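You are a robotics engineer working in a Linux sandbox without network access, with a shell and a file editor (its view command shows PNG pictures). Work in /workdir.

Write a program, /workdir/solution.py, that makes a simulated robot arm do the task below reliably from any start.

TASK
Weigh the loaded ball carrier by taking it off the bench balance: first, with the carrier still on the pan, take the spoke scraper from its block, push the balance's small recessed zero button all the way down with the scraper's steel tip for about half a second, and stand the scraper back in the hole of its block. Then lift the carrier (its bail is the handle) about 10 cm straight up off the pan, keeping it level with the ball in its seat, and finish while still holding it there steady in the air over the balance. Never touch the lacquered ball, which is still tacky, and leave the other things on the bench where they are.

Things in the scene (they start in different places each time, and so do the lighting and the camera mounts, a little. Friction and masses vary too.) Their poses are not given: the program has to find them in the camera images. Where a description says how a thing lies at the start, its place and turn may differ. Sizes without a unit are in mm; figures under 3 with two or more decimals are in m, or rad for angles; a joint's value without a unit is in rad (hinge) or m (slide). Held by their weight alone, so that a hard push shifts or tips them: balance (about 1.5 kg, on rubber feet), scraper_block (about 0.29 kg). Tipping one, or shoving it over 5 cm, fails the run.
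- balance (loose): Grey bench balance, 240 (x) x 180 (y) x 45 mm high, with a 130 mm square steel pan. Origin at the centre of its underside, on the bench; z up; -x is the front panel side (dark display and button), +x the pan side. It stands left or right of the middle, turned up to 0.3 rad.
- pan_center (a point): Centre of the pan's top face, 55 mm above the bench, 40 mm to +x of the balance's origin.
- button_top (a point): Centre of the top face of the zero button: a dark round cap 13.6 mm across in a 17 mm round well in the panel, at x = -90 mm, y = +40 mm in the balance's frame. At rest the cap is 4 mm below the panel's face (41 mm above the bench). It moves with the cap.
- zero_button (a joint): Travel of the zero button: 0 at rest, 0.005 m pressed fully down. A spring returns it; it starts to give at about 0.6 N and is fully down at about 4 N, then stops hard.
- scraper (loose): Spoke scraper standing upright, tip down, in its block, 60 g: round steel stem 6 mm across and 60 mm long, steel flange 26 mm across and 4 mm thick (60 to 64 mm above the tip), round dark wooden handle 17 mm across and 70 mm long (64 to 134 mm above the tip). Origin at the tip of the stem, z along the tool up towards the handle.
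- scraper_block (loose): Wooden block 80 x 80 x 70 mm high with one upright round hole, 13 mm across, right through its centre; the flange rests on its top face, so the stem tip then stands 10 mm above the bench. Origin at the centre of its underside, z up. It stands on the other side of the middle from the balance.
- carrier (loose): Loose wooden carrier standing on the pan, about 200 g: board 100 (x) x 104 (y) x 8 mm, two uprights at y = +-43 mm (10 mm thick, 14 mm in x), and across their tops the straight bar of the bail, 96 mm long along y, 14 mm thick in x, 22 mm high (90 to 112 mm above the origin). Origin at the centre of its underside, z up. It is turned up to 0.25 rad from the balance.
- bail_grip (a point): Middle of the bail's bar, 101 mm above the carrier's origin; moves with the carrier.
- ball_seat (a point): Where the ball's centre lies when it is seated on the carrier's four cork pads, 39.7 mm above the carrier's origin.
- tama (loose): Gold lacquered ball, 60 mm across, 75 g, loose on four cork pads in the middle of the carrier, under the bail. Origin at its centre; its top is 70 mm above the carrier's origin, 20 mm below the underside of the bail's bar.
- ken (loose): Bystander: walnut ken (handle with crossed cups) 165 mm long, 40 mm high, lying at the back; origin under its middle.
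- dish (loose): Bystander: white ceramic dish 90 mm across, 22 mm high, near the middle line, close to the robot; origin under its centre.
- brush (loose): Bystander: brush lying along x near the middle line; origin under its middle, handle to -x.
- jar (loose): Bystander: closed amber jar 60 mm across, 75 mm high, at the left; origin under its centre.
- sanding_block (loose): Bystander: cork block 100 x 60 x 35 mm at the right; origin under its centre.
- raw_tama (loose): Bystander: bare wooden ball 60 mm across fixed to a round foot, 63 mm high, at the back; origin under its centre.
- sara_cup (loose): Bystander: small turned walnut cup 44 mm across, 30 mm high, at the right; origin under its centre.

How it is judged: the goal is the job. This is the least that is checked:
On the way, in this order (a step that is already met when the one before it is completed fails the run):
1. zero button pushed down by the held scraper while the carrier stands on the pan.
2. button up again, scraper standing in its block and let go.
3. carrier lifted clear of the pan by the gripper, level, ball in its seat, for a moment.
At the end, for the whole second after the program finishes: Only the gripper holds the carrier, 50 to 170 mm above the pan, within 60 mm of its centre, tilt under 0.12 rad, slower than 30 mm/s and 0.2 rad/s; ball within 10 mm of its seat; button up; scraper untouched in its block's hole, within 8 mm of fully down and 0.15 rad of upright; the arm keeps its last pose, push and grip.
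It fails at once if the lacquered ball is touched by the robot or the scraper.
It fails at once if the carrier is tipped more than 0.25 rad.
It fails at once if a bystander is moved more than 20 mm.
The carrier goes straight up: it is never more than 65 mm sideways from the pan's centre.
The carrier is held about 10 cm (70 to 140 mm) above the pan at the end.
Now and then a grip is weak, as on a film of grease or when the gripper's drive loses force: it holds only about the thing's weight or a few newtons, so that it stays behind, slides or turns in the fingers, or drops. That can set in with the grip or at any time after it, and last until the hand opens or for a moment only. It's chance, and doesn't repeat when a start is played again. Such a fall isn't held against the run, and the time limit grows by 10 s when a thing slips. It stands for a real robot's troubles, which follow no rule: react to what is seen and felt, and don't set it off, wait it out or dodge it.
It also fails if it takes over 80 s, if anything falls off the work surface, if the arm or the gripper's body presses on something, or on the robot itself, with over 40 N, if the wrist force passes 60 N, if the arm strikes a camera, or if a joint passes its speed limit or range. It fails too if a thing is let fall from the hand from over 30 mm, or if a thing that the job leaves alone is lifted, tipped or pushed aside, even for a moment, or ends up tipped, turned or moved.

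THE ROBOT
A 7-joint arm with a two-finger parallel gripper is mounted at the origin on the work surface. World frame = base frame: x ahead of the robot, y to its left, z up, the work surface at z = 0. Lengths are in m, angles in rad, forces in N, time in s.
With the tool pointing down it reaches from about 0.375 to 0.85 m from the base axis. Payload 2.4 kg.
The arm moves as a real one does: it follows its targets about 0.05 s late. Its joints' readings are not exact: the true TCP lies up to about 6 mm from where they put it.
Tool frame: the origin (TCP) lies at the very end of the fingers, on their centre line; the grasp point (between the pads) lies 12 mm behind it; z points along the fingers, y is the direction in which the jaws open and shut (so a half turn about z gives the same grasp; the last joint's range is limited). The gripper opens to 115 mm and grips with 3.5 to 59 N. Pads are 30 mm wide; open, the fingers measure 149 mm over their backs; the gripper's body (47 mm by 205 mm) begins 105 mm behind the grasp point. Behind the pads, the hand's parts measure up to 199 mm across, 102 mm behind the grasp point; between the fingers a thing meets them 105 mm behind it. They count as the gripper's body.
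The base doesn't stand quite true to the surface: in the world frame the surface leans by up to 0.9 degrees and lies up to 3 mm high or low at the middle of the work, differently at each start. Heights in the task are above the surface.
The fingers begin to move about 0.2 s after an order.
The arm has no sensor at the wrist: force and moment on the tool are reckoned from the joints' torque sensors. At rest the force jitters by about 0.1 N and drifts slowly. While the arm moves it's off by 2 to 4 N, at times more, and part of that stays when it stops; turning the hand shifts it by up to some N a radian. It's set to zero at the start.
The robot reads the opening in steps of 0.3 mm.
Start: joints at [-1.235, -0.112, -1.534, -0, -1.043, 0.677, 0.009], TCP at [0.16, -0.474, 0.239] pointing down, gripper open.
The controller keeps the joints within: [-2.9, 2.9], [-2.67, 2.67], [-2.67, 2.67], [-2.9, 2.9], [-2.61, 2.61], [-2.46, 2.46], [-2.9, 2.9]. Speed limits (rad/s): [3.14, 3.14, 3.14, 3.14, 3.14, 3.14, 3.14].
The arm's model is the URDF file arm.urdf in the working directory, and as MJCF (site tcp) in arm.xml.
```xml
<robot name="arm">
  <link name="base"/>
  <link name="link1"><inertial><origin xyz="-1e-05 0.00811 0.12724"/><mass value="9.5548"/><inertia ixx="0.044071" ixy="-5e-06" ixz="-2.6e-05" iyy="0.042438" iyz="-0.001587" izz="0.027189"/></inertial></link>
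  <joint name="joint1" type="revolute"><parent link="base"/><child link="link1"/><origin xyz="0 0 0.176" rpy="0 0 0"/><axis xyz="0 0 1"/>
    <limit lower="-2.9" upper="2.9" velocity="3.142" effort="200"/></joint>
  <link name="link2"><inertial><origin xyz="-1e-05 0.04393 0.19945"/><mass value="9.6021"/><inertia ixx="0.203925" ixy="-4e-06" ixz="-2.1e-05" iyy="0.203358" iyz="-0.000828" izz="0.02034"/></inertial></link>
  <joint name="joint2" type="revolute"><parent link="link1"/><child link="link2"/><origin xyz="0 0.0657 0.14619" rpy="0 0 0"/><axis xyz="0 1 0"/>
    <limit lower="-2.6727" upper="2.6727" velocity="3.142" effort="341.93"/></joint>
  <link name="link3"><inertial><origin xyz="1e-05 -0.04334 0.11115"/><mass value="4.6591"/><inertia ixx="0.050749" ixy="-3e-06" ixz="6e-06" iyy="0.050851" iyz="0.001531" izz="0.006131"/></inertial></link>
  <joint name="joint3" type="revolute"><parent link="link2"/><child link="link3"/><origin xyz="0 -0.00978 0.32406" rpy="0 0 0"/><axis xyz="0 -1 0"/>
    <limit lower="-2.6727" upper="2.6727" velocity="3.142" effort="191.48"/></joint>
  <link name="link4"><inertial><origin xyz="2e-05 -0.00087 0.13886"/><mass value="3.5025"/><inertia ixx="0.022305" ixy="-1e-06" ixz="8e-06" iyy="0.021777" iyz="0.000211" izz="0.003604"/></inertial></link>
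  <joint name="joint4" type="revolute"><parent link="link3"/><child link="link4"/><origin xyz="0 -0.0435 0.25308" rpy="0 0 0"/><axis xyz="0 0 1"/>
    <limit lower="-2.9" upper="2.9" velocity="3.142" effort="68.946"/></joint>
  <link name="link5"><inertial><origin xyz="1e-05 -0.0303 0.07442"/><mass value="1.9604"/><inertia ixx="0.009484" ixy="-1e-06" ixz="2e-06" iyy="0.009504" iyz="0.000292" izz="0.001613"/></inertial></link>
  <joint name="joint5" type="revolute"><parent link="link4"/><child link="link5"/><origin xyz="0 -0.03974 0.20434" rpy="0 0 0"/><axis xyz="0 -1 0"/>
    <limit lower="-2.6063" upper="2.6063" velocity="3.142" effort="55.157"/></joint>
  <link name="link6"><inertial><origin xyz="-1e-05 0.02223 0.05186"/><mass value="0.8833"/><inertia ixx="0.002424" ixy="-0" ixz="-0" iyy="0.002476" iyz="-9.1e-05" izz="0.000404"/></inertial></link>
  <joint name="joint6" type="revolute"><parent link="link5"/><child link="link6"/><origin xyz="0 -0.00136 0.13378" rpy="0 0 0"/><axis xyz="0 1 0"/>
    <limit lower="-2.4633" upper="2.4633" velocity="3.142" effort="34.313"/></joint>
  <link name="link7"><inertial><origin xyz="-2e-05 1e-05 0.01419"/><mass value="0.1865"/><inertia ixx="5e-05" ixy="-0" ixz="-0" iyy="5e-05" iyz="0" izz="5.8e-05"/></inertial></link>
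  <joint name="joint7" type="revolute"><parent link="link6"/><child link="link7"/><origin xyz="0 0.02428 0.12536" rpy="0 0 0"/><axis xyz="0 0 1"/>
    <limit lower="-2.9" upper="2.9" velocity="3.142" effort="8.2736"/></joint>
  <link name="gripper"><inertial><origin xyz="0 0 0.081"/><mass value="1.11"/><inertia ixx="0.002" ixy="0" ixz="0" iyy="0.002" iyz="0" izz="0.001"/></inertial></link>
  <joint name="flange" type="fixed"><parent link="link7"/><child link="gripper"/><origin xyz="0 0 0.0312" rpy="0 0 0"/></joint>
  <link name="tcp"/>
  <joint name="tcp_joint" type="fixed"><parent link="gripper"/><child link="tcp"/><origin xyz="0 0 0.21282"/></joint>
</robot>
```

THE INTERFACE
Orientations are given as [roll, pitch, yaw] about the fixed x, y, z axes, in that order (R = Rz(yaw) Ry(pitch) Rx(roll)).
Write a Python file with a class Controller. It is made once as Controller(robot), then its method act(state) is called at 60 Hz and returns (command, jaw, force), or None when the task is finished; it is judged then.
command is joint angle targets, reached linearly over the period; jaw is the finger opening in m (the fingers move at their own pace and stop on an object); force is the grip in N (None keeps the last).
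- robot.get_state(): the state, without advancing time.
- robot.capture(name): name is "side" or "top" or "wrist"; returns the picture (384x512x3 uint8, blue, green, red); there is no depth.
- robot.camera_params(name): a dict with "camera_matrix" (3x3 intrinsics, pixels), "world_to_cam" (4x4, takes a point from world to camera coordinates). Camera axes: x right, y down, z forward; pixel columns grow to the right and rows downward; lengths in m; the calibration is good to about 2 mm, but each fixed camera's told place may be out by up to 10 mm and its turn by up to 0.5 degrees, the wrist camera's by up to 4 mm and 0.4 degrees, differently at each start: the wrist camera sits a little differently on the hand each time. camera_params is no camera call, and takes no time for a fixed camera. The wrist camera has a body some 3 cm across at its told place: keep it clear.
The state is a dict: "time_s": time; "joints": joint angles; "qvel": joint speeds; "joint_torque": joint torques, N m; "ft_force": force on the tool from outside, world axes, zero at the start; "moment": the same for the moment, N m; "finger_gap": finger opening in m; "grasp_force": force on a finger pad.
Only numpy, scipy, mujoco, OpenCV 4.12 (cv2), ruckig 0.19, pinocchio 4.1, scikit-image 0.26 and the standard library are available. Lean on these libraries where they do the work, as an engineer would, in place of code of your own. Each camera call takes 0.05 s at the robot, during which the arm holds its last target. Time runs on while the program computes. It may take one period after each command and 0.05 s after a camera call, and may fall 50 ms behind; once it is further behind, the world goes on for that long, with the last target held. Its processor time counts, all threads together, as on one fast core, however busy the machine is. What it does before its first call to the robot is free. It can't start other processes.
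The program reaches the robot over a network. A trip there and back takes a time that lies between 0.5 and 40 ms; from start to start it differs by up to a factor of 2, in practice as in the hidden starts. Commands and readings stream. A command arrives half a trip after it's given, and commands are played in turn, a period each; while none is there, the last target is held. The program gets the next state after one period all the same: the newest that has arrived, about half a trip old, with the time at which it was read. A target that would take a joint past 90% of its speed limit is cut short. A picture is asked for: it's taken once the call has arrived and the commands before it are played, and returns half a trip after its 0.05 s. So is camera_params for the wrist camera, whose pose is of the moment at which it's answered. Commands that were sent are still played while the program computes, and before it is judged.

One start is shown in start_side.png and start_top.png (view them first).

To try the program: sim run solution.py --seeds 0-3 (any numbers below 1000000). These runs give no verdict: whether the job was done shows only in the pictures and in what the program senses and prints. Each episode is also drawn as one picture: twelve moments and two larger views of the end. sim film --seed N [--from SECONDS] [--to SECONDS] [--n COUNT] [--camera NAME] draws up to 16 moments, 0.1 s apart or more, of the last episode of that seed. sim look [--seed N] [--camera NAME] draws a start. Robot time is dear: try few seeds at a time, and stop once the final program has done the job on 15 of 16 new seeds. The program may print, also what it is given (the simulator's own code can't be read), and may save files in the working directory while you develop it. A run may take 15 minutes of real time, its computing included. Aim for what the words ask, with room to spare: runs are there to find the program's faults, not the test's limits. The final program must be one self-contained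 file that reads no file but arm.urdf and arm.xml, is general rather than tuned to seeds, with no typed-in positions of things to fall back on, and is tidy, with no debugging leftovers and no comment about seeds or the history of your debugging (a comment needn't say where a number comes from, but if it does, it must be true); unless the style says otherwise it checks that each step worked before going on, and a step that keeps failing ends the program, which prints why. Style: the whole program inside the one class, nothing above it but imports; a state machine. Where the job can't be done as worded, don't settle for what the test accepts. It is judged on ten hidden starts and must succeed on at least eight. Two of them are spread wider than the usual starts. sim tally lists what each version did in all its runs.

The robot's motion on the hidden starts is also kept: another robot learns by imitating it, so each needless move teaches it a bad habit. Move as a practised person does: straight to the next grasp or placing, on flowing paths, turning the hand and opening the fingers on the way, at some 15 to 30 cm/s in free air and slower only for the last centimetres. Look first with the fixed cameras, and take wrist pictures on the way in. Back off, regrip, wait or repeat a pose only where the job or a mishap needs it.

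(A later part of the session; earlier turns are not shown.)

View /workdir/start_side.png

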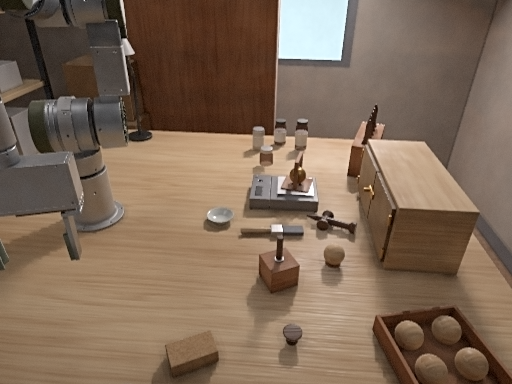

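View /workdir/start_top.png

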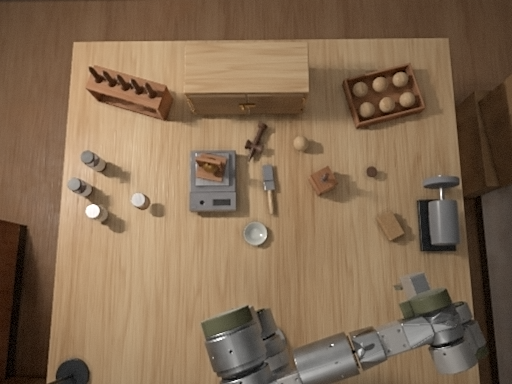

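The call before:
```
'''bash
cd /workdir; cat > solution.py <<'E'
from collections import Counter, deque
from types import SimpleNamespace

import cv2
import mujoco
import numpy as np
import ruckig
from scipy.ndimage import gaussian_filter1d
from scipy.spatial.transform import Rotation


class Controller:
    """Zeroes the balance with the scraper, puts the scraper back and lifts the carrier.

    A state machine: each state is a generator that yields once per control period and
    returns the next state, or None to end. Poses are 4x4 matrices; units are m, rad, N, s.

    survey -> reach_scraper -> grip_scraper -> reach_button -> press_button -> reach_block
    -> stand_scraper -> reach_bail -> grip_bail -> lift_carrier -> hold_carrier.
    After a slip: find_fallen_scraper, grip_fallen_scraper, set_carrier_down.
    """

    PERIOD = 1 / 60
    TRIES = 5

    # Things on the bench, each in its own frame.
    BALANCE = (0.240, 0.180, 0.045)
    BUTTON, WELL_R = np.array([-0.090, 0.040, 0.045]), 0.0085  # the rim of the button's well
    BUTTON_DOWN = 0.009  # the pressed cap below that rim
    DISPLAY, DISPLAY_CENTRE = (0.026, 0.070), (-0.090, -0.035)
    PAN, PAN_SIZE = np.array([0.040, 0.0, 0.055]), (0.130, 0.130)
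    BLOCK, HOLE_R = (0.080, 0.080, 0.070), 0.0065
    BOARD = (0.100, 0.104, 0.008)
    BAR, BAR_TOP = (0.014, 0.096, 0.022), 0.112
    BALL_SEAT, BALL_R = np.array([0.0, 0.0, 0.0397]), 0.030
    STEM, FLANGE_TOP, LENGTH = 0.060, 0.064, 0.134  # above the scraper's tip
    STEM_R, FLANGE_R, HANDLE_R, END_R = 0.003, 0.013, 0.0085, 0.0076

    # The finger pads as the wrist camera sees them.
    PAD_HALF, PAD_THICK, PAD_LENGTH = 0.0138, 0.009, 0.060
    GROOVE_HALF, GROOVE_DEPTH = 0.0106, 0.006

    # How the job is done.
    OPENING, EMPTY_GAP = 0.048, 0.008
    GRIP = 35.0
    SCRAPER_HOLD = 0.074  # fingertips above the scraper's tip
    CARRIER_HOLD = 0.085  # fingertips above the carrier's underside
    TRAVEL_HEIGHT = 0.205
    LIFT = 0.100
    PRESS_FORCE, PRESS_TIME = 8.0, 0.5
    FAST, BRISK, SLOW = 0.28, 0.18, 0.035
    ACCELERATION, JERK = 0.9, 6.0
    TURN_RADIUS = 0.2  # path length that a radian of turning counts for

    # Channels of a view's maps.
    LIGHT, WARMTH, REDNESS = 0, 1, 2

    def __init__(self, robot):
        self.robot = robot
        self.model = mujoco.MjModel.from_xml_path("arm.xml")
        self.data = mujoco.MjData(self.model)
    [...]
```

        distance, speed, _ = leg.profile.at_time(np.clip(time - leg.start, 0, leg.profile.duration))
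        return leg.direction * distance[0], leg.direction * speed[0]

    def _add_leg(self, twist, order, start):
        profile = ruckig.Trajectory(1)
        self.planner.calculate(order, profile)
        leg = SimpleNamespace(direction=twist / self._length(twist), profile=profile,
                              start=start, end=start + profile.duration)
        self.legs.append(leg)
        self.goal = self._moved(self.goal, self._progress(leg, np.inf)[0])

    def _go(self, position, hand=None, speed=FAST, blend=0.0, acceleration=ACCELERATION):
        """Queues a straight leg that starts `blend` seconds before the earlier legs end."""
        twist = self._twist(self.goal, self._pose(position, self.goal[:3, :3] if hand is None else hand))
        if self._length(twist) > 1e-5:
            order = ruckig.InputParameter(1)
            order.target_position = [self._length(twist)]
            order.max_velocity, order.max_acceleration, order.max_jerk = [speed], [acceleration], [self.JERK]
            self._add_leg(twist, order, max([self.clock] + [max(leg.end - blend, leg.start) for leg in self.legs]))

    def _nudge(self, shift):
        self.base = self.goal = self._moved(self.goal, [*shift, 0, 0, 0])

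    def _brake(self):
        velocity = sum((self._progress(leg, self.clock)[1] for leg in self.legs), np.zeros(6))
        self.legs, self.base, self.goal = [], self.target, self.target
        if self._length(velocity) > 1e-3:
            order = ruckig.InputParameter(1)
            order.control_interface = ruckig.ControlInterface.Velocity
            order.current_velocity = [self._length(velocity)]
            order.max_acceleration, order.max_jerk = [2.0], [40.0]
            self._add_leg(velocity, order, self.clock)

    def _follow(self, stop=None, early=0.0):
        """Plays the queued legs until `early` before their end; brakes and returns True if `stop` comes true."""
        while any(leg.end - early > self.clock for leg in self.legs):
            if stop is not None and stop():
                self._brake()
                yield from self._follow()
                return True
            yield
        return False

    def _wait(self, seconds, done):
        for _ in range(round(seconds / self.PERIOD)):
            if done():
                return
            yield

    def _rise(self, height, gently=False, speed=FAST):
        """Queues a vertical rise. A gentle start keeps the arm from straying sideways as its joints reverse."""
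        if gently:
            self._go(self.goal[:3, 3] + [0, 0, 0.008], speed=self.SLOW)
        if height > self.goal[2, 3]:
            self._go([*self.goal[:2, 3], height], speed=speed, blend=0.2, acceleration=0.5 if gently else 0.9)

    def _approach(self, position, lined_up, slow=0.0, hand=None):
        """Queues a descent that is over `position` from `lined_up` above it, and slow for the last `slow`."""
        spare = max(0.0, self.goal[2, 3] - position[2] - lined_up)
        self._go([*position[:2], self.goal[2, 3]], hand, speed=self.BRISK)
        self._go(position + [0, 0, slow], speed=self.BRISK, blend=0.25 + spare / self.BRISK)
        self._go(position, speed=self.SLOW, blend=0.25)

    def _travel(self, position, hand, round_carrier=False):
        """Queues the shortest way there that keeps off the robot's base and, if asked, the carrier."""
        start, end = self.goal[:2, 3], position[:2]
        vias = np.r_[[(start + end) / 2], np.mgrid[0.25:0.8:0.01, -0.5:0.5:0.01].reshape(2, -1).T]
        first, second = np.linalg.norm(vias - start, axis=1), np.linalg.norm(vias - end, axis=1)
        cost = first + second + 0.002 * np.abs(first - second)
        for centre, radius in [(np.zeros(2), 0.37)] + [(self.carrier[:2, 3], 0.10)] * round_carrier:
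            for point in (start, end):
                along = vias - point
                share = np.clip(along @ (centre - point) / (np.sum(along ** 2, axis=1) + 1e-12), 0, 1)
                distance = np.linalg.norm(point + share[:, None] * along - centre, axis=1)
                cost += 10 * np.maximum(0, min(radius, np.linalg.norm(point - centre)) - distance)
        best, blend = cost.argmin(), 0.35
        if cost[best] < cost[0] - 0.01:
            whole = self._twist(self.goal, self._pose(position, hand))
            part = self._moved(self.goal, whole * first[best] / (first[best] + second[best]))
            self._go([*vias[best], part[2, 3]], part[:3, :3], blend=blend)
            blend = self.FAST / self.ACCELERATION + self.ACCELERATION / self.JERK
        self._go(position, hand, blend=blend)

    def _turn_to(self, position, hands, then=None):
        """Goes to `position` with the first of `hands` that the joints allow, there and on the way on to `then`.

        The hand may have to turn the long way round. Returns False, without moving, if none can be reached.
        """
        yield from self._follow()
        for hand in hands:
            end = self._pose(position, hand)
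            twist = self._twist(self.goal, end)
            half_way = self._moved(self.goal, twist / 2)
            other_way = self._moved(half_way, [0, 0, 0, 0, 0, -np.copysign(np.pi, twist[5])])
            for middle in (half_way, other_way):
                if self._within_reach([middle, end] + ([] if then is None else [self._pose(then, hand)])):
                    self._go(middle[:3, 3], middle[:3, :3])
                    self._go(position, hand, blend=self.FAST / self.ACCELERATION + self.ACCELERATION / self.JERK)
                    yield from self._follow()
                    return True
        return False

    def _within_reach(self, poses):
        joints, start = self.joints, self.goal
        for end in poses:
            twist = self._twist(start, end)
            for share in np.linspace(0, 1, 2 + int(self._length(twist) / 0.02))[1:]:
                pose = self._moved(start, share * twist)
                before, joints = joints, self._solve_joints(pose, joints)
                if self._length(self._twist(self._tool(joints), pose)) > 0.001 or np.abs(joints - before).max() > 0.18:
                    return False
            start = end
        return True

    @staticmethod
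    def _viewpoint(place, height, hand, back):
        """Tool position over `place`, drawn `back` so that the wrist camera sees past the fingers."""
        return np.r_[place - back * hand[:2, 0], height]

    # ------------------------------------------------------------------ looking

    def _fixed_view(self, name):
        camera = self.robot.camera_params(name)
        return self._view(self.robot.capture(name), camera["camera_matrix"], camera["world_to_cam"])

    def _wrist_view(self):
        """A wrist picture in the world frame, with the hand masked out."""
        yield
        before = self.robot.get_state()
        image = self.robot.capture("wrist")
        after = self.robot.get_state()
        early = min(1.0, 0.05 / max(after["time_s"] - before["time_s"], 1e-3))  # taken 0.05 s before it returns
        tool = self._tool(early * np.array(before["joints"]) + (1 - early) * np.array(after["joints"]))
        view = self._view(image, self.camera_matrix, self.tool_to_camera @ np.linalg.inv(tool))
        view.tool = tool
        inner, outer = np.sort([before["finger_gap"], after["finger_gap"]]) / 2
        for side in (-1, 1):
            finger = np.r_[self._corners((-0.015, 0.015), (side * inner, side * (outer + 0.016)), (0,)),
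                           self._corners((-0.015, 0.015), (side * inner, side * (outer + 0.026)), (-0.11,))]
            self._paint(view, view.hidden, self._apply(tool, finger), 3)
        body = self._corners((-0.0245, 0.0245), (-0.1, 0.1), (-0.115, -0.16))
        self._paint(view, view.hidden, self._apply(tool, body), 4)
        return view

    def _calibrate_wrist(self):
        """Corrects the camera's told place on the hand so that the pads are seen where they are."""
        image = self.robot.capture("wrist")
        camera = self.robot.camera_params("wrist")
        state = self.robot.get_state()
        self.camera_matrix = camera["camera_matrix"]
        told = camera["world_to_cam"] @ self._tool(state["joints"])
        correction, share = self._fit_pads(self._view(image, self.camera_matrix, told), state["finger_gap"])
        self.tool_to_camera = told @ correction
        return share > 0.6

    def _see_block(self, view, height_spread):
        place = self.block[:2, 3]
        found, _ = self._find_block(view, place - 0.1, place + 0.1, 0.002, self.block[2, 3])
        pose, share = max((self._fit_block(view, guess, height_spread) for guess in (found, self.block)),
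                          key=lambda fit: fit[1])
        if share > 0.65:
            self.block = pose
        return share > 0.65

    def _see_hole(self, view):
        ring = self._ring(self.HOLE_R, self.BLOCK[2], count=8)
        pose, share = self._fit(view, self.block, ring, (0.002, 0.002, 1e-4, 1e-4, 1e-4, 1e-4), (-1, 0, 0),
                                signed=True, reaches=(3, 2))
        if share > 0.7:
            self.block = pose

    def _see_standing_scraper(self, view):
        guess = self.block @ self._frame([0, 0, self.BLOCK[2] - self.STEM])
        flange = self._facing_arc(view, guess, self.FLANGE_R, self.STEM + 0.002, 4.2, 8)
        guess, share = self._fit(view, guess, flange, (0.003, 0.003, 1e-4, 1e-4, 1e-4, 1e-4), (0, -1, 0), signed=True)
        edges = np.concatenate([flange, self._ring(self.END_R, self.LENGTH, count=8),
                                self._rod(view, guess, self.HANDLE_R, 0.09, self.LENGTH)])
        self.scraper, rest = self._fit(view, guess, edges, (0.001, 0.001, 0.0005, 0.008, 0.008, 1e-4), (1, 0.5, 0),
                                       reaches=(3, 2))
        return share > 0.45 and rest > 0.55

    def _see_held_scraper(self, view):
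        """Measures the scraper's pose in the fingers, and masks it out of the view."""
        local = SimpleNamespace(maps=view.maps, hidden=view.hidden, projection=view.projection @ view.tool,
                                eye=self._apply(np.linalg.inv(view.tool), view.eye))
        if self._slanted():
            pose, share = self._fit_whole_scraper(local, self.held, (0.004, 0.0005, 0.004, 0.003, 0.05, 0.003))
        else:
            pose, share = self._fit_hanging_scraper(local)
            if share > 0.55 and np.linalg.norm(pose[:3, 3] - self.held[:3, 3]) > 0.005:
                self._say("the scraper has shifted in the fingers")
        if share > 0.55:
            self.held = pose
        for part in self._scraper_hulls(view.tool @ self.held):
            self._paint(view, view.hidden, part, 2)

    def _see_balance(self, view):
        place, yaws = self.balance[:2, 3], self._yaw(self.balance) + np.arange(-0.09, 0.1, 0.03)
        guess, _ = self._find_balance(view, place - 0.2, place + 0.2, 0.004, yaws, self.balance[2, 3])
        carrier = self._find_carrier(view, guess, 0.003)
        pose, share = self._fit_balance(view, guess, carrier)
        if share > 0.65:
            self.balance, self.carrier = pose, carrier
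            self.carrier[2, 3] = self._apply(pose, self.PAN)[2]
        return share > 0.65

    def _see_carrier(self, view):
        pose, share = self._fit_carrier(view, self.carrier, 0.002, 0.008)
        if share > 0.6:
            self.carrier = pose
        return share > 0.6

    def _ball_seated(self, view, carrier):
        seat = self._apply(carrier, self.BALL_SEAT)
        facing = self._pose(seat, Rotation.align_vectors(view.eye - seat, [0, 0, 1])[0].as_matrix())
        hidden = view.hidden.copy()
        self._paint(view, hidden, self._bail_hull(carrier), 0)
        pose, share = self._fit(view, facing, self._ring(self.BALL_R, 0.0, count=32),
                                (0.004, 0.004, 0.002, 1e-4, 1e-4, 1e-4), (0, 0, -4), hidden, signed=True)
        return share > 0.5 and np.linalg.norm(pose[:3, 3] - seat) < 0.008

    # ------------------------------------------------------------------ rough search, by colour

    def _find_block(self, view, low, high, cell, z=0.0):
        plan, seen = self._plan_view(view, self.REDNESS, low, high, z + self.BLOCK[2] - 0.008, cell)
        plan = np.clip(plan - np.median(plan[seen]), -0.02, 0.07)
        place, yaw, contrast = self._find_rectangle(plan, seen, low, cell, (0.083, 0.083), np.arange(0, 1.55, 0.12))
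        return self._frame([*place, z], yaw), contrast

    def _find_balance(self, view, low, high, cell, yaws, z=0.0):
        plan, seen = self._plan_view(view, self.WARMTH, low, high, z + self.BALANCE[2] - 0.005, cell)
        plan = np.clip(np.percentile(plan[seen], 75) - plan, 0, 0.45)
        place, yaw, contrast = self._find_rectangle(plan, seen, low, cell, self.BALANCE, yaws)
        return self._frame([*place, z], yaw), contrast

    def _find_carrier(self, view, balance, cell):
        pan = self._apply(balance, self.PAN)
        low, yaws = pan[:2] - 0.1, self._yaw(balance) + np.arange(-0.45, 0.46, 0.05)
        plan, seen = self._plan_view(view, self.WARMTH, low, low + 0.2, pan[2] + self.BOARD[2], cell)
        plan = np.clip(plan - np.percentile(plan[seen], 20), 0, 0.5)
        place, yaw, _ = self._find_rectangle(plan, seen, low, cell, self.BOARD, yaws)
        return self._frame([*place, pan[2]], yaw)

    def _find_lying_scraper(self, view, place):
        """Tries the likeliest dark red bars as the handle, on the bench or on the balance. A pose, or None."""
        bench, cell, low = (self.block[2, 3] + self.balance[2, 3]) / 2, 0.003, place - 0.27
        middle = (self.FLANGE_TOP + self.LENGTH) / 2
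        plan, seen = self._plan_view(view, self.REDNESS, low, place + 0.27, bench + 0.01, cell)
        plan = np.clip(plan - np.median(plan[seen]), 0, 0.1)
        best, best_share = None, 0.65
        for _ in range(5):
            spot, yaw, _ = self._find_rectangle(plan, seen, low, cell, (0.07, 0.017), np.arange(0, 3.1, 0.13), 0.008)
            cv2.circle(plan, np.round((spot - low)[::-1] / cell).astype(int).tolist(), 7, 0, -1)
            on_bench = np.r_[spot, bench + 0.01]
            raised = on_bench + (view.eye - on_bench) * self.BALANCE[2] / (view.eye[2] - on_bench[2])
            on_balance = np.all(np.abs(self._apply(np.linalg.inv(self.balance), raised)) < np.r_[self.BALANCE[:2], 1] / 2)
            for turn in (yaw, yaw + np.pi):
                lying = Rotation.from_euler("yz", [np.pi / 2 + 0.06, turn]).as_matrix()  # resting on flange and handle
                guess = self._pose((raised if on_balance else on_bench) - middle * lying[:, 2], lying)
                pose, share = self._fit_whole_scraper(view, guess, (0.01, 0.01, 0.004, 0.04, 0.04, 0.1))
                if share > best_share:
                    best, best_share = pose, share
            if best_share > 0.85:
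                break
        return best

    @staticmethod
    def _plan_view(view, channel, low, high, z, cell):
        """One channel laid onto the plane at height `z` (rows along x, columns along y), and where it is seen."""
        rows, cols = np.round((np.asarray(high) - low) / cell).astype(int).tolist()
        mapping = view.projection @ [[0, cell, low[0]], [cell, 0, low[1]], [0, 0, z], [0, 0, 1]]
        plan, hidden = (cv2.warpPerspective(layer, mapping, (cols, rows), borderValue=1,
                                            flags=cv2.INTER_LINEAR | cv2.WARP_INVERSE_MAP)
                        for layer in (cv2.extractChannel(view.maps, channel), view.hidden))
        return plan, hidden == 0

    @staticmethod
    def _find_rectangle(plan, seen, low, cell, size, yaws, rim=0.012):
        """Best place in a plan view for a bright rectangle with a dark rim: (x, y), yaw, contrast."""
        n = int((np.hypot(size[0], size[1]) / 2 + rim) / cell)
        x, y = np.mgrid[-n:n + 1, -n:n + 1] * cell
        layers = [layer.astype(np.float32) for layer in (plan * seen, seen)]

        def mean(region):
            kernel = (region / region.sum()).astype(np.float32)
            total, share = (cv2.filter2D(layer, -1, kernel, borderType=cv2.BORDER_CONSTANT) for layer in layers)
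            return total / np.maximum(share, 0.5)

        best = (None, 0.0, -np.inf)
        for yaw in yaws:
            u, v = x * np.cos(yaw) + y * np.sin(yaw), y * np.cos(yaw) - x * np.sin(yaw)
            outside = np.maximum(np.abs(u) - size[0] / 2, np.abs(v) - size[1] / 2)
            inner = np.clip(0.5 - outside / cell, 0, 1)
            outer = np.clip(0.5 - (outside - rim) / cell, 0, 1) - inner
            _, contrast, _, (col, row) = cv2.minMaxLoc(mean(inner * (outside > -2.5 * rim)) - mean(outer))
            if contrast > best[2]:
                best = (np.asarray(low) + cell * np.array([row, col]), yaw, contrast)
        return best

    # ------------------------------------------------------------------ fine fits, by edges

    def _fit(self, view, pose, edges, spread, weights, hidden=None, signed=False, reaches=(5, 3, 2)):
        """Moves `pose` until its `edges` (pieces x 8 points x 3) lie on edges in the picture.

        `spread` is the likely error of `pose` (shift, then turn) and `weights` weighs the channels;
        if `signed`, their weighted sum must rise towards the inside of an outline. Each pass searches
        one of `reaches`, in pixels. Returns the pose and the share of visible pieces that match.
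        """
        hidden = view.hidden if hidden is None else hidden
        rows, cols = hidden.shape
        stiffness = np.asarray(spread, float) ** -2
        shift, fitted, share = np.zeros(6), pose, 0.0
        for reach in reaches:
            points = self._apply(fitted, edges)
            pixels = self._project(view, points)
            u, v = np.round(pixels).astype(int).transpose(2, 0, 1)
            inside = (u > reach) & (u < cols - reach - 1) & (v > reach) & (v < rows - reach - 1)
            seen = (inside & (hidden[v.clip(0, rows - 1), u.clip(0, cols - 1)] == 0)).all(1)
            if seen.sum() < 3:
                return pose, 0.0
            points, pixels = points[seen], pixels[seen]
            normals = self._normals(pixels)
            offsets, trust = self._nearest_edges(view, pixels, normals, reach, weights, signed)

            arms = points - fitted[:3, 3]
            moves = [np.broadcast_to(axis, arms.shape) for axis in np.eye(3)] + [np.cross(a, arms) for a in np.eye(3)]
            jacobian = np.stack([((self._project(view, points + 1e-5 * move) - pixels) * normals).sum(2).mean(1)
                                 for move in moves], 1) / 1e-5
            step = np.zeros(6)
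            for scale in (reach, reach / 2, reach / 4, 0.5):
                weight = 4 * trust / (1 + ((offsets - jacobian @ step) / scale) ** 2)
                step = np.linalg.solve(jacobian.T * weight @ jacobian + np.diag(stiffness),
                                       jacobian.T @ (weight * offsets) - stiffness * shift)
            shift += step
            fitted = self._moved(pose, shift)
            share = np.mean((np.abs(offsets - jacobian @ step) < 1) & (trust > 0.3))
        return fitted, share

    @staticmethod
    def _nearest_edges(view, pixels, normals, reach, weights, signed):
        """For each piece, the offset along its normal of the strongest nearby edge, and how far to trust it."""
        steps = np.arange(-reach - 3, reach + 3.1, 0.5)
        grid = (pixels[:, :, None] + steps[:, None] * normals[:, :, None]).astype(np.float32)
        profile = cv2.remap(view.maps, grid.reshape(-1, len(steps), 2), None, cv2.INTER_LINEAR)
        profile = profile.reshape(len(pixels), -1, len(steps), 3).mean(1)
        slope = 2 * gaussian_filter1d(profile, 2.0 if signed else 0.7, axis=1, order=1)[:, 5:-5] * weights
        slope = slope.sum(2).clip(0) if signed else np.linalg.norm(slope, axis=2)
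        peak = (slope[:, 1:-1] >= slope[:, :-2]) & (slope[:, 1:-1] >= slope[:, 2:])
        best = (slope[:, 1:-1] * peak * np.exp(-0.5 * (steps[6:-6] / reach) ** 2)).argmax(1)
        piece = np.arange(len(best))
        before, top, after = (slope[piece, best + k] for k in range(3))
        offsets = steps[best + 6] + 0.25 * ((after - before) / (2 * top - before - after + 1e-9)).clip(-1, 1)
        return offsets, np.clip(top / 0.05, 0, 1) ** 2 * peak[piece, best]

    def _fit_pads(self, view, gap):
        """The hand's apparent pose in a view whose frame is the tool's."""
        half, groove, margin = self.PAD_HALF, self.GROOVE_HALF, 16
        pads, edges = np.zeros_like(view.hidden), []
        for side in (-1, 1):
            face, root, back = side * (gap / 2 + np.array([0, self.GROOVE_DEPTH, self.PAD_THICK]))
            self._paint(view, pads, self._corners((-half, half), (face, back), (0, -self.PAD_LENGTH)), 0)
            edges += [self._line((-half, back, 0), (-half, face, 0), 0.004),
                      self._line((0, root, 0), (groove, face, 0), 0.003)]
            if side > 0:  # these edges glint on the pad that is nearer to the camera
                edges += [self._line((-groove, face, 0), (0, root, 0), 0.004),
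                          self._line((half, face, 0), (half, face, -0.05), 0.012)]
        x, y, w, h = cv2.boundingRect(cv2.dilate(pads, np.ones((11, 11), np.uint8)))
        around = -view.maps[y - margin:y + h + margin, x - margin:x + w + margin, self.WARMTH]
        match = cv2.matchTemplate(around, pads[y:y + h, x:x + w].astype(np.float32), cv2.TM_CCOEFF)
        middle = np.array([0, 0, -self.PAD_LENGTH / 2])
        per_metre = (self._project(view, middle + 1e-3 * np.eye(3)[:2]) - self._project(view, middle)).T / 1e-3
        guess = self._frame([*np.linalg.solve(per_metre, np.array(cv2.minMaxLoc(match)[3]) - margin), 0])
        return self._fit(view, guess, np.concatenate(edges), [0.004] * 6, (1, 0.3, 0))

    def _fit_block(self, view, guess, height_spread):
        hidden = view.hidden.copy()
        if self.held is None:
            standing = guess @ self._frame([0, 0, self.BLOCK[2] - self.STEM])
            self._paint(view, hidden, self._scraper_hulls(standing)[1], 3)
        return self._fit(view, guess, self._outline(view, guess, self.BLOCK),
                         (0.01, 0.01, height_spread, 0.008, 0.008, 0.1), (0, 0, 8), hidden,
                         signed=True, reaches=(9, 5, 3, 2))

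    def _fit_balance(self, view, guess, carrier):
        hidden = view.hidden.copy()
        self._paint(view, hidden, self._bail_hull(carrier), 6)
        x, y, z = -self.BALANCE[0] / 2, self.BALANCE[1] / 2, self.BALANCE[2]
        edges = np.concatenate([self._line((x, -y, z), (x, y, z)),
                                self._line((x, -y, z), (x / 2, -y, z), 0.01),
                                self._line((x, y, z), (x / 2, y, z), 0.01),
                                self._rectangle(self.PAN_SIZE, self.PAN[2], self.PAN[:2]),
                                self._rectangle(self.DISPLAY, z, self.DISPLAY_CENTRE),
                                self._ring(self.WELL_R, z, self.BUTTON[:2], count=6)])
        return self._fit(view, guess, edges, (0.01, 0.01, 0.01, 0.008, 0.008, 0.1), (1, 0.5, 0), hidden,
                         reaches=(8, 5, 3, 2))

    def _fit_carrier(self, view, guess, height_spread, tilt_spread):
        board = self._outline(view, guess, self.BOARD)
        board = board[np.abs(board[:, :, 0]).min(1) > 0.01]
        spread = (0.01, 0.01, height_spread, tilt_spread, tilt_spread, 0.1)
        guess, _ = self._fit(view, guess, board, np.multiply(spread, (1, 1, 0.5, 0.1, 0.1, 1)), (0, 1, 0),
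                             signed=True, reaches=(8, 4))
        edges = np.concatenate([board, self._rectangle(self.BAR, self.BAR_TOP, piece=0.012)])
        return self._fit(view, guess, edges, spread, (1, 1, 0), reaches=(3, 2, 2))

    def _fit_held_carrier(self, view):
        """The carrier in the fingers: as it was gripped or, if that fits clearly worse, hanging lower."""
        fits = [self._fit_carrier(view, view.tool @ self._frame([0, 0, slide]) @ self.held, 0.004, 0.03)
                for slide in (0.0, 0.012)]
        return fits[int(fits[1][1] > fits[0][1] + 0.15)]

    def _fit_whole_scraper(self, view, guess, spread):
        """The scraper seen from the side."""
        eye = self._apply(np.linalg.inv(guess), view.eye)
        edges = [self._rod(view, guess, self.STEM_R, 0.0, self.STEM - 0.008, 0.012),
                 self._rod(view, guess, self.HANDLE_R, self.FLANGE_TOP + 0.008, self.LENGTH, 0.012)]
        for radius, z, outward, count in ((self.STEM_R, 0.0, -1, 1), (self.FLANGE_R, self.STEM, -1, 4),
                                          (self.FLANGE_R, self.FLANGE_TOP, 1, 4), (self.END_R, self.LENGTH, 1, 3)):
            far_side = outward * (eye[2] - z) > 0  # where the face shows, its far rim is the outline
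            edges.append(self._facing_arc(view, guess, -radius if far_side else radius, z, 2.6, count))
        return self._fit(view, guess, np.concatenate(edges), spread, (1, 0.5, 0), reaches=(8, 5, 3, 2))

    def _fit_hanging_scraper(self, view):
        """Tries all slides and turns of the scraper between the pads, in a view whose frame is the tool's."""
        stem = [self._line((0, y, 0), (0, y, 0.03), 0.015) for y in (-self.STEM_R, self.STEM_R)]
        parts = (np.concatenate([self._ring(self.STEM_R, 0.0, start=np.pi - 1.2, sweep=2.4, count=2)] + stem),
                 self._ring(self.FLANGE_R, self.STEM, start=np.pi - 0.7, sweep=1.4, count=3),
                 self._ring(self.END_R, self.LENGTH, count=10))
        xs, reaches = np.arange(-0.024, 0.0241, 0.0006), np.arange(self.FLANGE_TOP - 0.001, 0.126, 0.0015)
        shifts = np.stack(np.broadcast_arrays(xs[:, None], 0, reaches), -1).astype(np.float32)
        light = cv2.extractChannel(view.maps, self.LIGHT)
        slopes = cv2.merge([cv2.Sobel(light, -1, 1, 0, scale=1 / 8), cv2.Sobel(light, -1, 0, 1, scale=1 / 8)])
        scores = []
        for part in parts:
            points = part[:, 1::3] * [1, -1, -1]
            normals = self._normals(self._project(view, points + [0, 0, self.held[2, 3]])).astype(np.float32)
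            pixels = self._project(view, points + shifts[:, :, None, None]).astype(np.float32)
            slope = cv2.remap(slopes, pixels.reshape(len(xs), -1, 2), None, cv2.INTER_LINEAR).reshape(pixels.shape)
            scores.append(np.sqrt(np.abs(np.einsum("xzpkc,pkc->xzp", slope, normals) / 3).clip(0, 0.08)).sum(2))
        tip, end = np.mgrid[:len(xs), :len(xs)]
        flange = np.round(tip + (end - tip) * self.STEM / self.LENGTH).astype(int)
        score = scores[0][tip] + scores[1][flange] + scores[2][end]
        score -= 15 * np.abs(xs[tip] - xs[end])[..., None] + 5 * np.abs(reaches - self.held[2, 3])
        i, j, k = np.unravel_index(score.argmax(), score.shape)

        # A small slide cannot be told from noise: then keep the reach that is known.
        slid = abs(reaches[k] - self.held[2, 3]) > 0.005
        if not slid:
            k = np.abs(reaches - self.held[2, 3]).argmin()
            i, j = np.unravel_index(score[..., k].argmax(), score.shape[:2])
        guess = self._moved(self._hanging(reaches[k] if slid else self.held[2, 3]),
                            [xs[i], 0, 0, 0, np.arcsin((xs[i] - xs[j]) / self.LENGTH), 0])
        return self._fit(view, guess, np.concatenate(parts), (0.002, 0.0004, 0.002 if slid else 1e-4, 0.003, 0.015, 1e-4),
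                         (1, 0.3, 0), np.zeros_like(view.hidden), reaches=(2, 2))

    # ------------------------------------------------------------------ pictures and shapes

    @staticmethod
    def _view(image, matrix, world_to_camera):
        """Maps of light, warmth (wood against grey) and redness (dark woods against the bench, shadow or not)."""
        log = cv2.LUT(image, np.log(np.arange(256, dtype=np.float32) + 6))
        maps = cv2.transform(log, np.float32([[0, 0, 0], [-1, 0, 1], [0.6, -1.6, 1]]))
        grey = cv2.cvtColor(image, cv2.COLOR_BGR2GRAY)
        maps[..., 0] = grey / np.float32(grey.mean() + 1)
        return SimpleNamespace(maps=cv2.GaussianBlur(maps, (0, 0), 0.7), hidden=np.zeros(grey.shape, np.uint8),
                               projection=matrix @ world_to_camera[:3], eye=np.linalg.inv(world_to_camera)[:3, 3])

    @staticmethod
    def _project(view, points):
        points = np.asarray(points)
        image = points.reshape(-1, 3) @ view.projection[:, :3].T + view.projection[:, 3]
        return (image[:, :2] / image[:, 2:]).reshape(*points.shape[:-1], 2)

    @staticmethod
    def _normals(pixels):
        normals = np.gradient(pixels, axis=1)[..., ::-1] * [1, -1]
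        return normals / (np.linalg.norm(normals, axis=2, keepdims=True) + 1e-9)

    def _paint(self, view, mask, points, margin):
        hull = cv2.convexHull(np.round(self._project(view, points)).astype(np.int32).reshape(-1, 2))
        cv2.fillConvexPoly(mask, hull, 1)
        if margin:
            cv2.polylines(mask, [hull], True, 1, 2 * margin)

    def _bail_hull(self, carrier):
        return self._apply(carrier, self._corners((-0.009, 0.009), (-0.05, 0.05), (0, self.BAR_TOP)))

    def _scraper_hulls(self, pose):
        """Points round the stem, and round flange and handle."""
        ends = (((self.STEM_R, 0.0), (self.STEM_R, self.STEM)), ((self.FLANGE_R, self.STEM), (self.HANDLE_R, self.LENGTH)))
        return [self._apply(pose, np.concatenate([self._ring(*end, count=2) for end in part])) for part in ends]

    @staticmethod
    def _corners(xs, ys, zs):
        return np.array([(x, y, z) for x in xs for y in ys for z in zs])

    @staticmethod
    def _line(start, end, piece=0.02):
        count = max(1, round(np.linalg.norm(np.subtract(end, start)) / piece))
        return np.linspace(start, end, 8 * count + 2)[1:-1].reshape(count, 8, 3)

    @staticmethod
    def _ring(radius, z, centre=(0, 0), start=0.0, sweep=2 * np.pi, count=10):
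        angles = start + sweep * (np.arange(8 * count) + 0.5) / (8 * count)
        x, y = centre[0] + radius * np.cos(angles), centre[1] + radius * np.sin(angles)
        return np.c_[x, y, np.full_like(x, z)].reshape(count, 8, 3)

    def _rectangle(self, size, z, centre=(0, 0), piece=0.02):
        corners = [(centre[0] + i * size[0] / 2, centre[1] + j * size[1] / 2, z)
                   for i, j in ((-1, -1), (1, -1), (1, 1), (-1, 1))]
        return np.concatenate([self._line(corners[k - 1], corners[k], piece) for k in range(4)])

    def _outline(self, view, pose, size):
        """A box's top edges, or its bottom edges on the sides that face the camera."""
        eye = self._apply(np.linalg.inv(pose), view.eye)
        edges = self._rectangle(size, size[2], piece=0.013)
        for axis in (0, 1):
            side = np.sign(eye[axis]) * size[axis] / 2
            if abs(eye[axis]) > abs(side):
                edges[np.isclose(edges[:, :, axis], side).all(1), :, 2] = 0
        return edges

    def _rod(self, view, pose, radius, bottom, top, piece=0.02):
        """The two sides of a cylinder along z, as the camera sees them."""
        eye = self._apply(np.linalg.inv(pose), view.eye)
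        across = radius * np.array([-eye[1], eye[0]]) / np.hypot(eye[0], eye[1])
        return np.concatenate([self._line((*side, bottom), (*side, top), piece) for side in (across, -across)])

    def _facing_arc(self, view, pose, radius, z, sweep, count):
        eye = self._apply(np.linalg.inv(pose), view.eye)
        return self._ring(radius, z, start=np.arctan2(eye[1], eye[0]) - sweep / 2, sweep=sweep, count=count)

    # ------------------------------------------------------------------ poses

    @staticmethod
    def _pose(position, rotation):
        pose = np.eye(4)
        pose[:3, :3], pose[:3, 3] = rotation, position
        return pose

    def _frame(self, position, yaw=0.0):
        return self._pose(position, Rotation.from_euler("z", yaw).as_matrix())

    def _moved(self, pose, twist):
        return self._pose(pose[:3, 3] + twist[:3], Rotation.from_rotvec(twist[3:]).as_matrix() @ pose[:3, :3])

    @staticmethod
    def _twist(start, end):
        return np.r_[end[:3, 3] - start[:3, 3], Rotation.from_matrix(end[:3, :3] @ start[:3, :3].T).as_rotvec()]

    def _length(self, twist):
        return np.hypot(np.linalg.norm(twist[:3]), self.TURN_RADIUS * np.linalg.norm(twist[3:]))

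    @staticmethod
    def _apply(pose, points):
        return np.asarray(points) @ pose[:3, :3].T + pose[:3, 3]

    @staticmethod
    def _yaw(pose):
        return np.arctan2(pose[1, 0], pose[0, 0])
E
python - <<'E'
s=open('/workdir/dev/wrap.py').read()
s=s.replace("import sys; view.rec['fits']","import sys; s.views[-1].rec['fits']")
open('/workdir/dev/wrap.py','w').write(s)
E
cat > dev/replay.py <<'E'
# offline re-run of the vision on logged pictures
import sys,time,glob; sys.path.insert(0,'/workdir/dev'); sys.path.insert(0,'/workdir')
from show import *; from solution import Controller
class Fake:
    def get_state(s): return dict(time_s=0,joints=np.zeros(7),finger_gap=s.v['gap'])
    def capture(s,n): return s.v['im']
class C(Controller):
    def _tool(s,j=None): return s.robot.v['tool']
    def _fit(s,view,pose,edges,*a,**k):
        T,sh=super()._fit(view,pose,edges,*a,**k); s.fits.append((sys._getframe(1).f_code.co_name,T,sh,s._project(view,s._apply(T,edges)))); return T,sh
def getview(v):
    c=C(Fake()); c.robot.v=v; c.fits=[]; c.sensed=dict(time_s=v['t'])
    for k,x in v['known'].items(): setattr(c,k,None if x is None else x.copy())
    c.camera_matrix=v['K']; g=c._wrist_view()
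    try:
        while True: next(g)
    except StopIteration as e: return c,e.value
def P(T): return '%s %s'%((T[:3,3]*1e3).round(1),Rotation.from_matrix(T[:3,:3]).as_euler('xyz').round(3))
def replay(D):
    for v in D['views']:
        if v['tool'] is None: continue
        t=time.process_time(); c,w=getview(v); st=v['state']; r=None
        if st=='_reach_scraper': r=c._see_block(w,.006),c._see_standing_scraper(w)
        elif st=='_reach_button': c._see_held_scraper(w); r=c._see_balance(w)
        elif st=='_press_button': c._see_held_scraper(w)
        elif st=='_reach_block': c._see_held_scraper(w); r=c._see_block(w,.004 if c._slanted() else .0005); c._see_hole(w)
        elif st=='_stand_scraper': r=c._see_standing_scraper(w)
        elif st=='_reach_bail': r=c._see_balance(w),c._see_carrier(w)
        elif st=='_grip_bail': r=c._see_carrier(w)
        elif st=='_hold_carrier': T,sh=c._fit_held_carrier(w); r=c._ball_seated(w,T)
        v['fits']=c.fits; v['r']=r; v['cpu']=time.process_time()-t
    return D
if __name__=='__main__':
    Ds=[replay(load(k)) for k in sys.argv[1:]]
    cv2.imwrite('/tmp/v.png',np.vstack([views(D,n=5) for D in Ds])); print([(v.get('r'),round(v.get('cpu',0),3)) for D in Ds for v in D['views']])
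E
OMP_NUM_THREADS=1 python dev/replay.py 16966 16970 16972
```

```text
9.3 s: the scraper has shifted in the fingers
2 2.6 _reach_scraper _fit_block [ 618.2 -225.3   -6.1] [ 0.001 -0.007  1.134] 1.0
2 2.6 _reach_scraper _fit_block [ 618.2 -225.3   -5.6] [ 0.001 -0.005  1.135] 1.0
2 2.6 _reach_scraper _see_standing_scraper [ 618.4 -224.5    3.9] [ 0.001 -0.007  1.134] 1.0
2 2.6 _reach_scraper _see_standing_scraper [ 618.9 -224.5    3.8] [ 0.007 -0.016  1.134] 0.8
4 7.3 _reach_button _fit_hanging_scraper [ 3.6  0.1 74. ] [-3.141  0.021  0.   ] 0.84
4 7.3 _reach_button _fit_balance [451.  128.   -2.1] [-0.001  0.006 -0.242] 0.98
5 9.4 _press_button _fit_hanging_scraper [ 2.2 -0.2 74. ] [-3.14   0.009  0.   ] 0.74
6 12.1 _reach_block _fit_hanging_scraper [ 3.5  0.1 74. ] [-3.141  0.02   0.   ] 0.63
6 12.1 _reach_block _fit_block [ 615.4 -223.7   -6.1] [0.    0.001 1.132] 1.0
6 12.1 _reach_block _fit_block [ 615.4 -223.7   -6.1] [ 0.001 -0.006  1.133] 1.0
6 12.1 _reach_block _see_hole [ 615.1 -223.6   -6.1] [0.    0.001 1.132] 1.0
7 14.0 _reach_block _fit_hanging_scraper [ 3.   0.1 74. ] [-3.14   0.016  0.   ] 0.58
7 14.0 _reach_block _fit_block [ 615.2 -223.6   -4.5] [0.    0.001 1.134] 1.0
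7 14.0 _reach_block _fit_block [ 615.2 -223.6   -4.5] [ 0.    -0.001  1.133] 1.0
7 14.0 _reach_block _see_hole [ 614.1 -224.1   -4.5] [0.    0.001 1.134] 1.0
8 14.1 _reach_block _fit_hanging_scraper [ 3. -0. 74.] [-3.14   0.017  0.   ] 0.68
8 14.1 _reach_block _fit_block [ 615.5 -223.2   -4.4] [-0.     0.001  1.141] 1.0
8 14.1 _reach_block _fit_block [ 615.5 -223.2   -4.4] [ 0.    -0.001  1.143] 1.0
8 14.1 _reach_block _see_hole [ 614.5 -224.1   -4.4] [-0.     0.001  1.141] 1.0
9 14.2 _reach_block _fit_hanging_scraper [ 2.7  0.  74. ] [-3.14   0.015  0.   ] 0.63
9 14.2 _reach_block _fit_block [ 615.3 -223.6   -4.5] [0.    0.    1.129] 1.0
9 14.2 _reach_block _fit_block [ 615.3 -223.6   -4.5] [ 0.    -0.001  1.128] 1.0
9 14.2 _reach_block _see_hole [ 614.2 -224.2   -4.5] [0.    0.    1.129] 1.0
10 14.3 _reach_block _fit_hanging_scraper [ 2.9  0.  74. ] [-3.14   0.016  0.   ] 0.63
10 14.3 _reach_block _fit_block [ 615.3 -223.6   -4.5] [0.    0.001 1.131] 1.0
10 14.3 _reach_block _fit_block [ 615.3 -223.6   -4.5] [ 0.    -0.001  1.132] 1.0
10 14.3 _reach_block _see_hole [ 614.5 -224.1   -4.5] [0.    0.001 1.131] 1.0
2 3.0 _reach_scraper _fit_block [445.8 123.6  -5.6] [ 0.001 -0.001  1.238] 1.0
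2 3.0 _reach_scraper _fit_block [447.5 124.9 -22.4] [ 0.    -0.008  1.242] 0.9
2 3.0 _reach_scraper _see_standing_scraper [445.6 124.3   4.4] [ 0.001 -0.001  1.238] 1.0
2 3.0 _reach_scraper _see_standing_scraper [445.8 124.6   4.4] [ 0.001 -0.005  1.238] 0.8
4 7.2 _reach_button _fit_hanging_scraper [-0.9 -0.2 74. ] [ 3.14  0.01 -0.  ] 0.79
4 7.2 _reach_button _fit_balance [ 564.7 -212.9  -10.5] [-0.    -0.001  0.05 ] 0.97
5 9.2 _press_button _fit_hanging_scraper [-1.4 -0.1 78.5] [ 3.141 -0.009  0.   ] 0.53
6 11.2 _reach_block _fit_hanging_scraper [-0.6 -0.1 74. ] [ 3.139  0.012 -0.   ] 0.74
6 11.2 _reach_block _fit_block [443.4 123.8  -5.7] [-0.    -0.     1.234] 1.0
6 11.2 _reach_block _fit_block [443.3 123.8  -5.7] [ 0.001 -0.001  1.234] 1.0
6 11.2 _reach_block _see_hole [443.4 123.7  -5.7] [-0.    -0.     1.234] 0.75
7 13.4 _stand_scraper _see_standing_scraper [444.4 123.6   3. ] [0.    0.    1.233] 1.0
7 13.4 _stand_scraper _see_standing_scraper [444.6 124.2   2.9] [-0.001 -0.011  1.233] 0.82
8 15.9 _reach_bail _fit_balance [ 563.6 -212.6   -8.2] [0.001 0.008 0.052] 1.0
8 15.9 _reach_bail _fit_carrier [ 598.6 -213.4   46.3] [-0.    -0.     0.013] 1.0
8 15.9 _reach_bail _fit_carrier [ 598.8 -213.3   45. ] [-0.006 -0.008  0.013] 0.82
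9 17.5 _grip_bail _fit_carrier [ 598.7 -213.5   46.1] [-0.005 -0.009  0.012] 1.0
9 17.5 _grip_bail _fit_carrier [ 598.6 -213.5   46.9] [-0.003 -0.012  0.013] 0.96
2 2.5 _reach_scraper _fit_block [ 519.  -120.9    1.3] [0.001 0.002 1.25 ] 1.0
2 2.5 _reach_scraper _fit_block [ 519.  -120.9    1.3] [0.001 0.003 1.249] 1.0
2 2.5 _reach_scraper _see_standing_scraper [ 519.5 -120.3   11.3] [0.001 0.002 1.25 ] 1.0
2 2.5 _reach_scraper _see_standing_scraper [ 519.7 -119.9   11.2] [ 0.009 -0.004  1.25 ] 0.9
4 7.2 _reach_button _fit_hanging_scraper [-1.6  0.1 74. ] [ 3.14  -0.002  0.   ] 0.58
4 7.2 _reach_button _fit_balance [572.2 332.2  -0.4] [-0.003  0.002 -0.248] 1.0
5 9.3 _press_button _fit_hanging_scraper [-14.5  -0.1  74. ] [-3.141 -0.1   -0.   ] 0.74
6 12.1 _reach_block _fit_hanging_scraper [ 0.  -0.1 74. ] [-3.141  0.01   0.   ] 0.74
6 12.1 _reach_block _fit_block [ 516.3 -120.2    1.3] [-0.     0.     1.253] 0.93
6 12.1 _reach_block _fit_block [ 516.2 -120.2    1.3] [0.001 0.003 1.254] 0.93
6 12.1 _reach_block _see_hole [ 516.3 -119.7    1.3] [-0.     0.     1.253] 0.62
7 14.4 _stand_scraper _see_standing_scraper [ 516.3 -120.6   11.4] [-0.     0.     1.254] 1.0
7 14.4 _stand_scraper _see_standing_scraper [ 516.3 -120.3   11.3] [ 0.009 -0.004  1.254] 0.75
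8 17.1 _reach_bail _fit_balance [570.7 333.1  -1.7] [-0.004  0.012 -0.249] 0.96
8 17.1 _reach_bail _fit_carrier [612.6 328.6  52.2] [-0.     0.    -0.282] 0.95
8 17.1 _reach_bail _fit_carrier [612.9 330.4  49.7] [-0.009  0.009 -0.288] 0.85
9 18.7 _grip_bail _fit_carrier [611.6 329.4  51.8] [-0.002  0.01  -0.277] 1.0
9 18.7 _grip_bail _fit_carrier [611.7 330.7  50.7] [-0.014  0.016 -0.289] 1.0
[(None, 0), (None, 0), ((np.True_, np.True_), 0.105), (None, 0.007), (np.True_, 0.15), (None, 0.023), (np.True_, 0.113), (np.True_, 0.125), (np.True_, 0.121), (np.True_, 0.119), (np.True_, 0.125), (None, 0), (None, 0), ((np.True_, np.True_), 0.099), (None, 0.008), (np.True_, 0.15), (None, 0.027), (np.True_, 0.126), (np.True_, 0.013), ((np.True_, np.True_), 0.15), (np.True_, 0.013), (None, 0.006), (None, 0), (None, 0), ((np.True_, np.True_), 0.099), (None, 0.006), (np.True_, 0.147), (None, 0.022), (np.True_, 0.116), (np.True_, 0.013), ((np.True_, np.True_), 0.162), (np.True_, 0.015), (None, 0.007)]
```

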